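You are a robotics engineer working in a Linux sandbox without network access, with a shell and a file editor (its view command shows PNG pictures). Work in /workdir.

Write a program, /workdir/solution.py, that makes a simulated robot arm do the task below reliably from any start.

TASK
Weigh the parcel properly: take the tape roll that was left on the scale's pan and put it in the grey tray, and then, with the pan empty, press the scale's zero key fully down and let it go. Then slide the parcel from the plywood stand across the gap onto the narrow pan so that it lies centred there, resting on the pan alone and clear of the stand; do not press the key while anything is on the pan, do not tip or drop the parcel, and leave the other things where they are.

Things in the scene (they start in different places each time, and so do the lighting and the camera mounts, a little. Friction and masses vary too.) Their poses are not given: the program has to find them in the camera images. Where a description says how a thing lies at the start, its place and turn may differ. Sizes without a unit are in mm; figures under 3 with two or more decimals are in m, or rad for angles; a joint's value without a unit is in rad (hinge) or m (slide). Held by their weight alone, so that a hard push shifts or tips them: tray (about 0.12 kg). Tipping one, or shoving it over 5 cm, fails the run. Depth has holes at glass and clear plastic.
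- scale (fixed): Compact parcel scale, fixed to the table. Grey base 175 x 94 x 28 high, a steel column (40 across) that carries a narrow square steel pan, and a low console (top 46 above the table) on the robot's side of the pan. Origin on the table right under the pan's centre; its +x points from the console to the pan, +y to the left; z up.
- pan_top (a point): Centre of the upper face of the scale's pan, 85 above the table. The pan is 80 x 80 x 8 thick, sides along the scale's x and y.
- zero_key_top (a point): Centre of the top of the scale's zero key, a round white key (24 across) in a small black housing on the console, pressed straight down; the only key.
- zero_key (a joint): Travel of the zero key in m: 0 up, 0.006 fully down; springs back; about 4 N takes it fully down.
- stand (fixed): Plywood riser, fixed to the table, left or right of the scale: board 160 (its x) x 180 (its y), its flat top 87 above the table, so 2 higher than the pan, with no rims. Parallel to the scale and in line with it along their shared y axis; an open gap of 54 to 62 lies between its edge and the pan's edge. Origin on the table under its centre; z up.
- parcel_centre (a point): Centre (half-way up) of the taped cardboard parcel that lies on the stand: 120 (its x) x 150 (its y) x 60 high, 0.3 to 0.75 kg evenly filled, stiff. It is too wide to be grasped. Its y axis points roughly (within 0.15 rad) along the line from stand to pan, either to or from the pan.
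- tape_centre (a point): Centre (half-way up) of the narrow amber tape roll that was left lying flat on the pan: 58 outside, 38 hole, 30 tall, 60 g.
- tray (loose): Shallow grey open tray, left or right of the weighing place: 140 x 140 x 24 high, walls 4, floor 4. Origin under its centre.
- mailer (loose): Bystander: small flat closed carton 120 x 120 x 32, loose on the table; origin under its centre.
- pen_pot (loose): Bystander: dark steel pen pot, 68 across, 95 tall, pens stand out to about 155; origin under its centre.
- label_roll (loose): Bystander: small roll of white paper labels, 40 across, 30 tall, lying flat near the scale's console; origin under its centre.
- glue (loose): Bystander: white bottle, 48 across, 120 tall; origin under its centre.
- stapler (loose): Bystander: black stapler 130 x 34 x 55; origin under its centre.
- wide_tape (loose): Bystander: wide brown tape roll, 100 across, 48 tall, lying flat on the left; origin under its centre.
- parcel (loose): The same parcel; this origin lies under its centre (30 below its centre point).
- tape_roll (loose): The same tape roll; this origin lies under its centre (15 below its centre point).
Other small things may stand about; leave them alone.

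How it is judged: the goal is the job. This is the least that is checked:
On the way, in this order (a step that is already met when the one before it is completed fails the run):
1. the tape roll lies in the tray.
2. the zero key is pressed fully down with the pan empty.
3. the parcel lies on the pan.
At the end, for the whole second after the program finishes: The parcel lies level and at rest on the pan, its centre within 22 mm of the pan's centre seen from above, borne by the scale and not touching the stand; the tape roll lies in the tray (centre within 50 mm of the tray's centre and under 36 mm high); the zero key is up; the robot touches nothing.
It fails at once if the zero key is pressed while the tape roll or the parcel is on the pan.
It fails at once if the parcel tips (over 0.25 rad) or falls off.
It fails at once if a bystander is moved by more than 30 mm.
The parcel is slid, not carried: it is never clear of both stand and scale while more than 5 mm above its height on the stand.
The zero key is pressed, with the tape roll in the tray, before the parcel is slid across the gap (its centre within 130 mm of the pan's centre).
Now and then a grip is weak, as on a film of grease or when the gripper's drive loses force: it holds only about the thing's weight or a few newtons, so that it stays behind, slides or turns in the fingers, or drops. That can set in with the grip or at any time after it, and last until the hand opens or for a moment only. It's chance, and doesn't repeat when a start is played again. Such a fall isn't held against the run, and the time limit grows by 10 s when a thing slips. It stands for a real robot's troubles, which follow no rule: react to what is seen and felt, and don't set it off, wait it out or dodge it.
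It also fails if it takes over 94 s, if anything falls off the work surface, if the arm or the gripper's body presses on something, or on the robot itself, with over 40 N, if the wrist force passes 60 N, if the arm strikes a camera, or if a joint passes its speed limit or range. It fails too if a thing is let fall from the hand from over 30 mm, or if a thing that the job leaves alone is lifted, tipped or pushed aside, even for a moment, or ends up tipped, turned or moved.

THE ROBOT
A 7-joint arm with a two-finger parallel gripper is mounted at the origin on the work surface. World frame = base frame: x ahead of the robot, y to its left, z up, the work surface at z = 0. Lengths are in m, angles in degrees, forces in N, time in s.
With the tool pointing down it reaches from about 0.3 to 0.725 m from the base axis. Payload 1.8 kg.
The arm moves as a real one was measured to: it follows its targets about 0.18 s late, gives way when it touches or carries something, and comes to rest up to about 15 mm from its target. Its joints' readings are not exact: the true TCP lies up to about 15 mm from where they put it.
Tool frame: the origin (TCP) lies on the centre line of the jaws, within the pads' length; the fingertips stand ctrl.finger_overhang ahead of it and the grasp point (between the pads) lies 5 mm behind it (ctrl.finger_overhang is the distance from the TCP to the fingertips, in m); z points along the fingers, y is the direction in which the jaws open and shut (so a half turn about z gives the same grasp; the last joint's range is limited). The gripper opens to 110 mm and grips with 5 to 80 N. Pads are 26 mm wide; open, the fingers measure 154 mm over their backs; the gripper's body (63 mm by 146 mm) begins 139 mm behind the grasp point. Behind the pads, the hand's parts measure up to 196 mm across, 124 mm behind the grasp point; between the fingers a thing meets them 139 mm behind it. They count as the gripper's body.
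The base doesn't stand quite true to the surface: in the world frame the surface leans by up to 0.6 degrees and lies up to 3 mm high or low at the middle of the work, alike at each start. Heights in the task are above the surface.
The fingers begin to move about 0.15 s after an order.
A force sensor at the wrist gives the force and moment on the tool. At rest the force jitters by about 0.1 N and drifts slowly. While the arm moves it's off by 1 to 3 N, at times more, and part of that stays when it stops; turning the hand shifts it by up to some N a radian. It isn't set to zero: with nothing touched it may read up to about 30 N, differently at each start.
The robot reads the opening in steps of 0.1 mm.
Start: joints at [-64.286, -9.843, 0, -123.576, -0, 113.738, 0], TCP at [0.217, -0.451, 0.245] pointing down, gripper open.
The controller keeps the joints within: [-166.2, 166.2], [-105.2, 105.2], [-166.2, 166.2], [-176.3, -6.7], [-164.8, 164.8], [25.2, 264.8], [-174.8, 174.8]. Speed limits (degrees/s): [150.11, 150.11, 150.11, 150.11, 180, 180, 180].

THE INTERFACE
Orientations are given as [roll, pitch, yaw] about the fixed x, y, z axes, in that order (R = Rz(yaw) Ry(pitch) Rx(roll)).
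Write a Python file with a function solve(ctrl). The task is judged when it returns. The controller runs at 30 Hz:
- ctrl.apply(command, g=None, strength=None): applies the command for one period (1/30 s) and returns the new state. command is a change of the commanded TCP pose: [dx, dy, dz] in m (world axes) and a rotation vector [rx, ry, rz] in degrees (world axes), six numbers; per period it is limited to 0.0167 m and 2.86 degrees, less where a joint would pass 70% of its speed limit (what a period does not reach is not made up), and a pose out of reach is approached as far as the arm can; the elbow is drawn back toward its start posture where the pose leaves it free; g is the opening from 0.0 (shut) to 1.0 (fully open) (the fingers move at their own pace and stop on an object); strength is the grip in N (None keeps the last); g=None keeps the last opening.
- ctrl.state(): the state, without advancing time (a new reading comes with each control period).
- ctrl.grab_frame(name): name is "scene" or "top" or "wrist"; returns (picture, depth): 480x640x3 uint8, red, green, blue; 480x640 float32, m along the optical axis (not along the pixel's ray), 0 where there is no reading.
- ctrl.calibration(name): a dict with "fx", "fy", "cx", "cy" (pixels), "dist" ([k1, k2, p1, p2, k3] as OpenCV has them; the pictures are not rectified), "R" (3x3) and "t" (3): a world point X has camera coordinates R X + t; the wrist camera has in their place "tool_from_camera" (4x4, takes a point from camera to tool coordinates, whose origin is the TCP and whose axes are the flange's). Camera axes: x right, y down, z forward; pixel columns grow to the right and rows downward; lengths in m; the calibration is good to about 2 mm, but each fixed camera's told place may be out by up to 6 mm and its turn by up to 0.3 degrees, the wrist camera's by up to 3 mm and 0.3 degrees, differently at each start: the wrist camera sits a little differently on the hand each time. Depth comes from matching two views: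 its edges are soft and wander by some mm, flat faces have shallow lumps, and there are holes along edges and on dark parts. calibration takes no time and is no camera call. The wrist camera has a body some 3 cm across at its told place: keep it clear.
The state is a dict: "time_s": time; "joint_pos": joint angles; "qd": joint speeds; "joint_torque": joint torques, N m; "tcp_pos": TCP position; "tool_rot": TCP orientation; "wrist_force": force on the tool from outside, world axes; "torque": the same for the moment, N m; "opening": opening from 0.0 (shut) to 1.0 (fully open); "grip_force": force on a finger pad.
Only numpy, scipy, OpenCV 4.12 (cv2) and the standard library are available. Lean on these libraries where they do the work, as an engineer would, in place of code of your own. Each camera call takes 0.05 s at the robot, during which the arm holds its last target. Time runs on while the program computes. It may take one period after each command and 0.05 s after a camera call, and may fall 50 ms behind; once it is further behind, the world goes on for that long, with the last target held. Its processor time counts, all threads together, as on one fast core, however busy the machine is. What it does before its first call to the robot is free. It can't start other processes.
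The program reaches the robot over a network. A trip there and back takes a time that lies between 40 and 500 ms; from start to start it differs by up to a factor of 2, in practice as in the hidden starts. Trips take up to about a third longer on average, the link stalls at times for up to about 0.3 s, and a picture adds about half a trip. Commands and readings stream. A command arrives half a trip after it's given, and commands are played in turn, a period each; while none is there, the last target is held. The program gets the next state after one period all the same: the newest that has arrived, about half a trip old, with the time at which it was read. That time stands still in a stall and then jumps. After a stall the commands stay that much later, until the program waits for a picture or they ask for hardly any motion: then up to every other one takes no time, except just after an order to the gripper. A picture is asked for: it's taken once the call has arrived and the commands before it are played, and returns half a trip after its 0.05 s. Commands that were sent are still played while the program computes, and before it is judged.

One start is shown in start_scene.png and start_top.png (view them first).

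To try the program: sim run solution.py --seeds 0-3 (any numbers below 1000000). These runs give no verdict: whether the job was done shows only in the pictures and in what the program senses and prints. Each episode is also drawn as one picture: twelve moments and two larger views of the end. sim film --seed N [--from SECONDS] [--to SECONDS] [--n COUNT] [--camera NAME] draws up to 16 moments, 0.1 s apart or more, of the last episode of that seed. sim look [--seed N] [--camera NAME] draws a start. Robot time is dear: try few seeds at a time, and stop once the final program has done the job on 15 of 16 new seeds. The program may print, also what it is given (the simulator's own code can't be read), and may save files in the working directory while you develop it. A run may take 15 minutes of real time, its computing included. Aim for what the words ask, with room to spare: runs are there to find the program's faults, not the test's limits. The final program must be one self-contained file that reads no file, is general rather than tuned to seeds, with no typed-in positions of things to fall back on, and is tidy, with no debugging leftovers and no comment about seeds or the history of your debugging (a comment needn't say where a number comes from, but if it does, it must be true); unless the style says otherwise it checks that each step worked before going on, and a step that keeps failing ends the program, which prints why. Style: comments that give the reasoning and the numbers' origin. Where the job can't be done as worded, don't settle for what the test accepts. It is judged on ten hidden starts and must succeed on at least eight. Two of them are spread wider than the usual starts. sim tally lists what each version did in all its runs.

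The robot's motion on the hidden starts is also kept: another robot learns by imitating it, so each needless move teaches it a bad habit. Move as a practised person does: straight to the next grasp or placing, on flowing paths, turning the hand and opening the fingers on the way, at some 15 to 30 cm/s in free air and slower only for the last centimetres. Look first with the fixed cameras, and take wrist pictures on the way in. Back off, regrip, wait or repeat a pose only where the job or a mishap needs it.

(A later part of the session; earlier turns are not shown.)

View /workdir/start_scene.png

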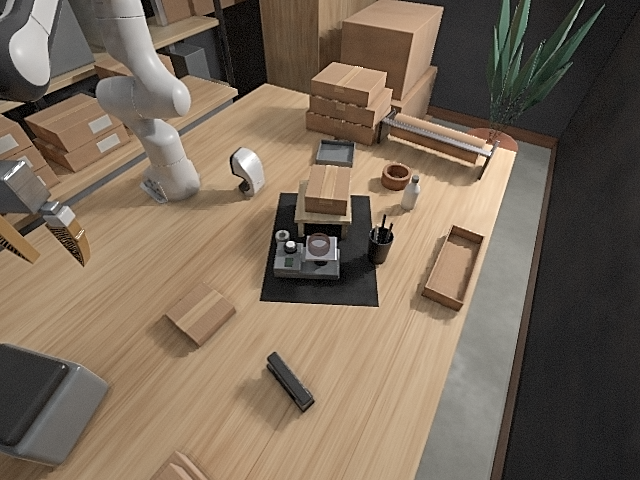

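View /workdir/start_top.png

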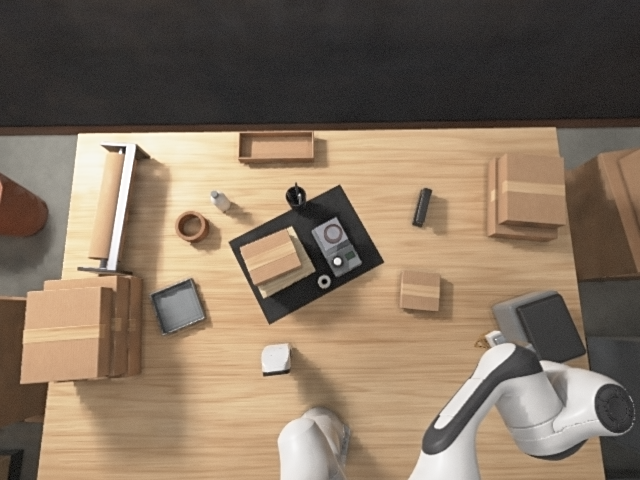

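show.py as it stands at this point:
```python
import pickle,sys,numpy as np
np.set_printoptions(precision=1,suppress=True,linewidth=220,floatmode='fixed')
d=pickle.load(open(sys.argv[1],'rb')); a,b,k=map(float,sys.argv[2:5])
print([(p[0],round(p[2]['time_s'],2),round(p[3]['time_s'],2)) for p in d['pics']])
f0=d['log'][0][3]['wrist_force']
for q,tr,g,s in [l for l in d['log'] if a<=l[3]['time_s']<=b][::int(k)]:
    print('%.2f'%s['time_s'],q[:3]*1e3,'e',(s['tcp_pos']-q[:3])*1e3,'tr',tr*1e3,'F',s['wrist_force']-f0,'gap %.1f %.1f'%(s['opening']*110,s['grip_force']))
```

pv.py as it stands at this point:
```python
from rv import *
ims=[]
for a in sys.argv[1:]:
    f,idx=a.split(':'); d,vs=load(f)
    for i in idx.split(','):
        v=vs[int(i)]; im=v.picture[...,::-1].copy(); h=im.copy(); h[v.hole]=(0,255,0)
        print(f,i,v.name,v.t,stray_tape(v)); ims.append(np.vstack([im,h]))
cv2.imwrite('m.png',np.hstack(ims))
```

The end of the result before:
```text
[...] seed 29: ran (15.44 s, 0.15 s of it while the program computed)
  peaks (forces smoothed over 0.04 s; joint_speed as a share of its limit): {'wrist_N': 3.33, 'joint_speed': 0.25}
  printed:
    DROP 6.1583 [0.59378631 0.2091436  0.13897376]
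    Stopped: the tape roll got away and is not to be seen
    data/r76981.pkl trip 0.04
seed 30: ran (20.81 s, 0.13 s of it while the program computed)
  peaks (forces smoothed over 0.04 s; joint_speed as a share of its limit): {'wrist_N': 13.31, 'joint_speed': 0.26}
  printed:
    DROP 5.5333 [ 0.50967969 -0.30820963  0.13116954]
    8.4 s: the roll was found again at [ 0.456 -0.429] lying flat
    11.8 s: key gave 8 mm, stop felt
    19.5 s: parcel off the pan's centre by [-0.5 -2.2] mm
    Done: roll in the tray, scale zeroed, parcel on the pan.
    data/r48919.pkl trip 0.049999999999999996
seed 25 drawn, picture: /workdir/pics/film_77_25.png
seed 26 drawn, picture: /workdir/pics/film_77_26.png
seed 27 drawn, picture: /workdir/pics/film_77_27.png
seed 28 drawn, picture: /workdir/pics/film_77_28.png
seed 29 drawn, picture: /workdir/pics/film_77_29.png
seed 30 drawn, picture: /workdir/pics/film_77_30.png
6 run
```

```bash
cd /workdir; python3 show.py data/r85321.pkl 3 12 3 | cut -c1-150; python3 show.py data/r76981.pkl 0 0 1; python3 pv.py data/r05613.pkl:2,3 data/r76981.pkl:2,3 ; python3 -c "
import cv2;i=cv2.imread('m.png');cv2.imwrite('m.png',cv2.resize(i,None,fx=.78,fy=.78))"
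```

View /workdir/m.png

View /workdir/pics/film_77_28.png

View /workdir/pics/film_77_29.png

```text
[('top', 0.05, 0.18), ('wrist', 3.54, 3.68), ('wrist', 7.42, 7.56), ('wrist', 8.46, 8.59), ('wrist', 13.72, 13.86)]
3.01 [609.2  72.0 187.8] e [-36.6 -30.7  12.8] tr [ 0.3 -0.2 -0.3] F [-0.4  2.1  0.8] gap 83.9 0.0
3.11 [620.1  86.4 181.7] e [-33.6 -27.7  14.0] tr [ 0.4 -0.3 -0.3] F [-0.5  1.0 -1.3] gap 83.9 0.0
3.21 [625.9  94.2 178.4] e [-26.8 -19.2  11.0] tr [ 0.5 -0.4 -0.3] F [ 1.6  2.1 -0.2] gap 83.9 0.0
3.31 [627.2  96.0 177.7] e [-17.4  -6.6   5.0] tr [ 0.7 -0.5 -0.3] F [1.2 0.6 1.5] gap 83.9 0.0
3.41 [627.3  96.1 177.7] e [-10.2   3.2  -0.6] tr [ 1.1 -0.8 -0.3] F [ 0.9  1.2 -0.3] gap 83.9 0.0
3.51 [627.3  96.1 177.7] e [-6.3  6.5 -3.7] tr [ 2.3 -1.6 -0.0] F [ 0.9  1.8 -0.3] gap 83.9 0.0
3.75 [627.3  96.0 177.6] e [-1.5  0.7 -1.5] tr [ 3.4 -2.8  0.8] F [ 0.3 -0.1 -0.0] gap 83.9 0.0
3.85 [627.7  95.4 176.3] e [-0.9 -0.1  1.2] tr [ 3.6 -2.6  0.9] F [-0.4  0.1 -0.2] gap 83.9 0.0
3.95 [629.3  92.5 170.8] e [-2.0  2.0  7.1] tr [ 3.7 -2.5  1.0] F [-0.6  0.3  0.2] gap 83.9 0.0
4.05 [631.7  88.2 160.9] e [-4.5  5.2 16.1] tr [ 3.7 -2.1  0.8] F [-0.3  1.0  0.6] gap 83.9 0.0
4.15 [633.3  85.3 149.9] e [-6.6  5.3 23.2] tr [ 3.8 -1.7  0.7] F [-0.3  1.0  1.1] gap 83.9 0.0
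4.25 [633.7  84.6 139.8] e [-6.1  2.3 25.9] tr [ 4.2 -1.4  0.6] F [-1.9  0.5  0.2] gap 83.9 0.0
4.35 [633.7  84.6 130.2] e [-3.6 -0.6 25.3] tr [ 4.8 -0.9  0.6] F [-0.0 -1.1 -0.3] gap 83.9 0.0
4.45 [633.7  84.6 121.9] e [-1.0 -1.6 22.1] tr [ 5.0 -0.6  0.5] F [-0.6 -0.4 -0.0] gap 83.9 0.0
4.55 [633.7  84.6 115.9] e [ 1.2 -0.9 17.5] tr [ 4.9 -0.3  0.5] F [-0.8 -0.1 -0.5] gap 83.9 0.0
4.65 [633.7  84.6 111.6] e [ 2.8  0.4 12.9] tr [ 4.6 -0.3  0.5] F [-0.5  0.6 -0.1] gap 83.9 0.0
4.75 [633.7  84.6 109.0] e [3.7 1.3 9.0] tr [ 4.0 -0.5  0.3] F [-0.0  0.4  0.2] gap 83.9 0.0
4.85 [633.7  84.6 108.2] e [4.1 1.4 5.6] tr [ 3.0 -0.8  0.1] F [0.4 0.6 0.2] gap 83.9 0.0
4.95 [633.7  84.6 108.1] e [4.0 0.8 3.4] tr [ 2.0 -1.1  0.1] F [-0.9  0.8 -0.2] gap 83.9 0.0
5.05 [633.7  84.6 108.1] e [ 3.9 -0.0  2.4] tr [ 1.1 -1.0  0.1] F [-0.2  0.5  0.4] gap 83.9 0.0
5.15 [633.7  84.6 108.1] e [ 3.9 -0.8  1.7] tr [ 0.2 -0.8 -0.2] F [-0.4  0.3  0.2] gap 83.9 0.0
5.25 [633.7  84.6 108.1] e [ 3.9 -1.3  1.1] tr [-0.8 -0.6 -0.6] F [0.2 0.7 0.5] gap 72.4 0.0
5.35 [633.7  84.6 108.1] e [ 4.0 -1.5  0.8] tr [-1.7 -0.3 -0.9] F [-0.7  0.7  2.4] gap 55.9 25.0
5.45 [633.7  84.6 108.8] e [ 4.1 -1.4  0.1] tr [-2.7  0.1 -1.1] F [-0.2  0.5  2.5] gap 55.7 25.0
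5.55 [633.7  84.6 113.4] e [ 4.0 -1.3 -4.6] tr [-3.7  0.4 -1.2] F [0.4 0.3 0.9] gap 57.1 3.5
5.65 [633.7  84.3 124.3] e [  3.6  -0.7 -15.9] tr [-4.7  0.7 -1.2] F [-0.1  0.4 -0.0] gap 57.5 2.6
5.75 [632.7  81.1 139.8] e [  5.0   3.1 -29.1] tr [-5.4  1.0 -1.2] F [-0.3  1.0 -1.4] gap 57.3 2.6
5.85 [629.9  71.1 157.3] e [  8.5  13.1 -39.3] tr [-5.8  1.1 -1.2] F [ 0.1  0.7 -0.7] gap 55.9 2.5
5.95 [625.3  55.4 175.9] e [ 11.2  25.4 -44.8] tr [-6.0  1.3 -1.1] F [-0.8  0.7 -1.2] gap 54.0 2.3
6.05 [620.4  38.1 192.0] e [ 13.2  33.5 -42.8] tr [-6.1  1.4 -1.0] F [-0.4  2.4 -0.9] gap 8.4 0.0
6.15 [616.0  23.0 202.3] e [ 13.5  34.1 -32.4] tr [-6.1  1.5 -1.0] F [0.8 1.1 0.2] gap 1.0 0.0
6.25 [613.8  15.4 207.5] e [ 11.4  23.8 -18.0] tr [-6.1  1.5 -1.0] F [0.4 1.5 2.8] gap 0.4 0.0
6.35 [613.6  14.6 208.1] e [ 7.9  8.1 -4.1] tr [-6.2  1.5 -1.0] F [-0.7  0.3  0.8] gap 0.4 0.0
6.45 [613.6  14.6 208.1] e [ 5.2 -1.9  3.2] tr [-6.4  1.5 -1.0] F [-0.8 -0.7  1.8] gap 0.4 0.0
6.55 [613.6  14.6 208.1] e [ 3.7 -4.1  3.9] tr [-7.4  1.6 -1.5] F [-0.3  0.0  1.0] gap 23.3 0.0
6.65 [613.6  14.6 208.1] e [ 1.7 -3.3  1.6] tr [-7.8  2.4 -1.8] F [0.4 0.0 0.3] gap 62.7 0.0
6.75 [613.6  14.6 208.1] e [-0.4 -2.4 -0.7] tr [-7.7  3.0 -1.6] F [-0.1  0.4  0.3] gap 81.4 0.0
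6.85 [613.4  15.6 208.4] e [-1.3 -2.6 -2.2] tr [-7.6  3.6 -1.5] F [ 0.3  0.3 -0.0] gap 83.7 0.0
6.95 [612.6  21.7 210.5] e [-0.6 -7.6 -4.4] tr [-7.3  3.9 -1.1] F [-0.3  0.3  0.4] gap 83.9 0.0
7.05 [611.3  31.2 213.7] e [  0.6 -14.9  -7.6] tr [-6.9  3.8 -0.7] F [ 0.2  0.2 -0.1] gap 83.9 0.0
7.15 [610.5  37.3 215.8] e [  1.4 -15.6  -8.8] tr [-6.6  3.7 -0.2] F [0.2 0.3 0.2] gap 83.9 0.0
7.25 [610.4  38.3 216.1] e [ 1.5 -8.7 -7.1] tr [-6.5  3.5  0.5] F [0.1 1.2 0.9] gap 83.9 0.0
7.35 [610.4  38.3 216.1] e [ 1.0 -2.1 -4.6] tr [-6.6  3.3  1.3] F [-0.6  2.1  0.6] gap 83.9 0.0
7.59 [610.4  38.3 216.1] e [-0.1  0.9 -1.1] tr [-6.8  3.0  2.0] F [-0.5  0.3  0.4] gap 83.9 0.0
7.69 [610.7  39.1 215.5] e [-0.6 -0.1 -0.3] tr [-6.7  2.8  2.3] F [-0.5  0.4  0.3] gap 83.9 0.0
7.79 [613.0  45.0 211.6] e [-2.9 -6.0  3.6] tr [-6.7  2.6  2.5] F [-0.3  0.5  0.2] gap 83.9 0.0
7.89 [618.4  58.8 202.5] e [ -8.3 -19.2  12.7] tr [-6.5  2.6  2.6] F [-0.4 -0.5  0.4] gap 83.9 0.0
7.99 [625.0  75.6 191.3] e [-15.4 -32.0  22.9] tr [-6.4  2.6  2.6] F [-0.5 -1.9  1.0] gap 83.9 0.0
8.09 [629.4  86.8 183.9] e [-20.2 -32.4  25.1] tr [-6.3  2.5  2.5] F [-1.1 -0.1  1.7] gap 83.9 0.0
8.19 [630.8  90.5 181.5] e [-20.2 -20.3  17.8] tr [-5.8  2.4  2.4] F [-1.4  0.5 -0.3] gap 83.9 0.0
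8.29 [630.9  90.7 181.3] e [-18.3  -6.5   7.7] tr [-5.3  2.3  2.3] F [-1.0  2.4  0.5] gap 83.9 0.0
8.39 [630.9  90.7 181.3] e [-16.3   0.7   0.8] tr [-4.2  2.1  2.3] F [-0.2  1.7 -0.7] gap 83.9 0.0
8.62 [630.9  90.7 181.3] e [-10.7   0.5   0.3] tr [-1.2  1.3  2.8] F [ 0.1  0.2 -0.3] gap 83.9 0.0
8.72 [630.9  90.7 180.7] e [-8.2 -0.2  2.9] tr [0.2 1.4 2.5] F [-0.4  0.1  0.4] gap 83.9 0.0
8.82 [631.2  90.5 176.3] e [-7.0 -0.4  8.5] tr [1.3 1.7 1.2] F [-0.5  0.8  0.6] gap 83.9 0.0
8.93 [631.6  90.2 166.4] e [-7.0 -0.2 17.4] tr [2.9 1.9 1.3] F [-0.6  0.4  1.2] gap 83.9 0.0
9.03 [632.0  89.9 154.4] e [-7.4 -0.2 25.1] tr [4.3 2.1 1.3] F [-0.4  0.8  1.3] gap 83.9 0.0
9.12 [632.2  89.8 143.6] e [-5.6 -0.2 27.9] tr [5.4 2.2 1.4] F [-0.2  0.8  1.4] gap 83.9 0.0
9.22 [632.2  89.7 133.8] e [-2.6 -0.2 26.6] tr [6.1 2.3 1.4] F [ 0.1 -0.7 -0.2] gap 83.9 0.0
9.32 [632.2  89.7 125.0] e [ 0.2 -0.1 23.3] tr [6.1 2.3 1.4] F [ 0.5  0.3 -0.2] gap 83.9 0.0
9.43 [632.2  89.7 118.2] e [ 2.6  0.2 19.0] tr [5.9 2.3 1.4] F [-0.4 -0.4  0.2] gap 83.9 0.0
9.53 [632.2  89.7 113.4] e [ 4.4  0.7 14.6] tr [5.4 2.3 1.3] F [ 0.4 -0.6 -0.6] gap 83.9 0.0
9.62 [632.2  89.7 110.2] e [ 5.4  1.0 10.9] tr [4.4 2.1 1.1] F [-0.3  0.7 -0.1] gap 83.9 0.0
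9.72 [632.2  89.7 108.8] e [5.6 1.2 7.4] tr [3.1 1.8 0.9] F [ 0.0  0.7 -0.4] gap 83.9 0.0
9.82 [632.2  89.7 108.7] e [5.1 1.0 4.8] tr [1.8 1.6 0.9] F [-0.4  0.6 -0.0] gap 83.9 0.0
9.93 [632.2  89.7 108.7] e [4.5 0.8 3.2] tr [0.9 1.4 1.2] F [-0.5  0.3  0.0] gap 83.9 0.0
10.03 [632.2  89.7 108.7] e [4.1 0.6 2.4] tr [0.1 1.3 1.2] F [-0.3  0.7  0.3] gap 83.9 0.0
10.12 [632.2  89.7 108.7] e [3.9 0.4 1.9] tr [-0.9  1.2  0.6] F [-0.2  0.7  0.3] gap 83.9 0.0
10.22 [632.2  89.7 108.7] e [3.7 0.3 1.4] tr [-1.9  1.1  0.1] F [0.0 0.4 0.1] gap 81.0 0.0
10.32 [632.2  89.7 108.7] e [3.4 0.2 0.6] tr [-2.8  1.0 -0.2] F [-1.3  0.1  3.5] gap 54.2 25.0
10.43 [632.2  89.7 108.9] e [3.5 0.2 0.5] tr [-3.6  1.0 -0.4] F [-0.1  0.6  1.4] gap 54.2 24.9
10.53 [632.2  89.7 111.7] e [ 3.5  0.2 -2.4] tr [-4.5  0.9 -0.6] F [0.2 0.6 1.4] gap 54.2 24.9
10.62 [632.2  89.7 120.5] e [  3.1   0.2 -11.0] tr [-5.3  0.9 -0.6] F [-0.2  0.4 -0.3] gap 54.2 24.9
10.72 [631.7  87.9 134.8] e [  3.2   1.8 -24.4] tr [-6.0  0.9 -0.6] F [-0.6  0.4 -1.4] gap 54.2 24.9
10.82 [629.5  80.3 151.8] e [  6.2   9.1 -36.3] tr [-6.4  0.9 -0.6] F [ 0.1  0.9 -1.6] gap 54.2 24.9
10.93 [625.5  65.9 170.2] e [  9.2  21.0 -43.9] tr [-6.6  1.1 -0.5] F [ 0.7  1.7 -2.2] gap 54.2 24.9
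11.03 [620.5  48.1 187.7] e [ 11.4  31.7 -44.8] tr [-6.6  1.3 -0.4] F [-0.7  0.3  0.0] gap 54.2 24.9
11.12 [615.2  29.4 199.5] e [ 13.0  37.9 -36.5] tr [-6.7  1.4 -0.3] F [-0.8  0.3 -0.9] gap 54.2 24.9
11.22 [609.7   9.6 204.2] e [ 14.4  39.9 -20.8] tr [-6.7  1.4 -0.3] F [0.3 1.3 0.6] gap 54.2 24.9
11.32 [603.7 -11.8 205.0] e [16.3 40.5 -5.6] tr [-6.7  1.4 -0.3] F [0.9 0.6 2.2] gap 54.2 24.9
11.43 [597.2 -34.9 205.0] e [17.9 41.5  2.5] tr [-6.8  1.4 -0.3] F [0.5 1.2 1.8] gap 54.2 24.9
11.53 [590.5 -58.7 205.0] e [18.1 42.3  3.5] tr [-6.9  1.4 -0.4] F [-0.6  0.6  2.6] gap 54.2 24.9
11.62 [584.1 -81.4 205.0] e [16.1 41.4  1.1] tr [-6.9  1.5 -0.4] F [-0.4  0.9  0.6] gap 57.3 0.3
11.72 [ 578.1 -102.7  205.0] e [13.6 38.8 -1.1] tr [-7.0  1.5 -0.4] F [ 0.8 -0.6  0.3] gap 66.8 0.0
11.82 [ 572.1 -124.1  204.9] e [11.7 37.0 -1.6] tr [-7.0  1.5 -0.4] F [0.3 0.9 0.9] gap 68.1 0.0
11.93 [ 566.2 -145.3  204.4] e [10.5 36.2 -0.8] tr [-7.0  1.5 -0.4] F [-1.0  1.9  0.0] gap 45.3 0.0
[('top', 0.04, 0.15), ('wrist', 3.64, 3.76), ('wrist', 9.12, 9.43), ('top', 9.43, 9.53), ('scene', 9.53, 9.64), ('wrist', 11.11, 11.22), ('top', 11.22, 11.33), ('scene', 11.33, 11.45), ('wrist', 13.78, 13.9), ('top', 13.9, 14.02), ('scene', 14.02, 14.12)]
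data/r05613.pkl 2 wrist 6.2167 None
data/r05613.pkl 3 wrist 8.4167 Tape(xy=array([ 0.5, -0.2]), support=np.float64(0.00162025021854788), rolling=np.float64(0.5555384327362689))
data/r76981.pkl 2 wrist 9.425 None
data/r76981.pkl 3 top 9.5333 None
```

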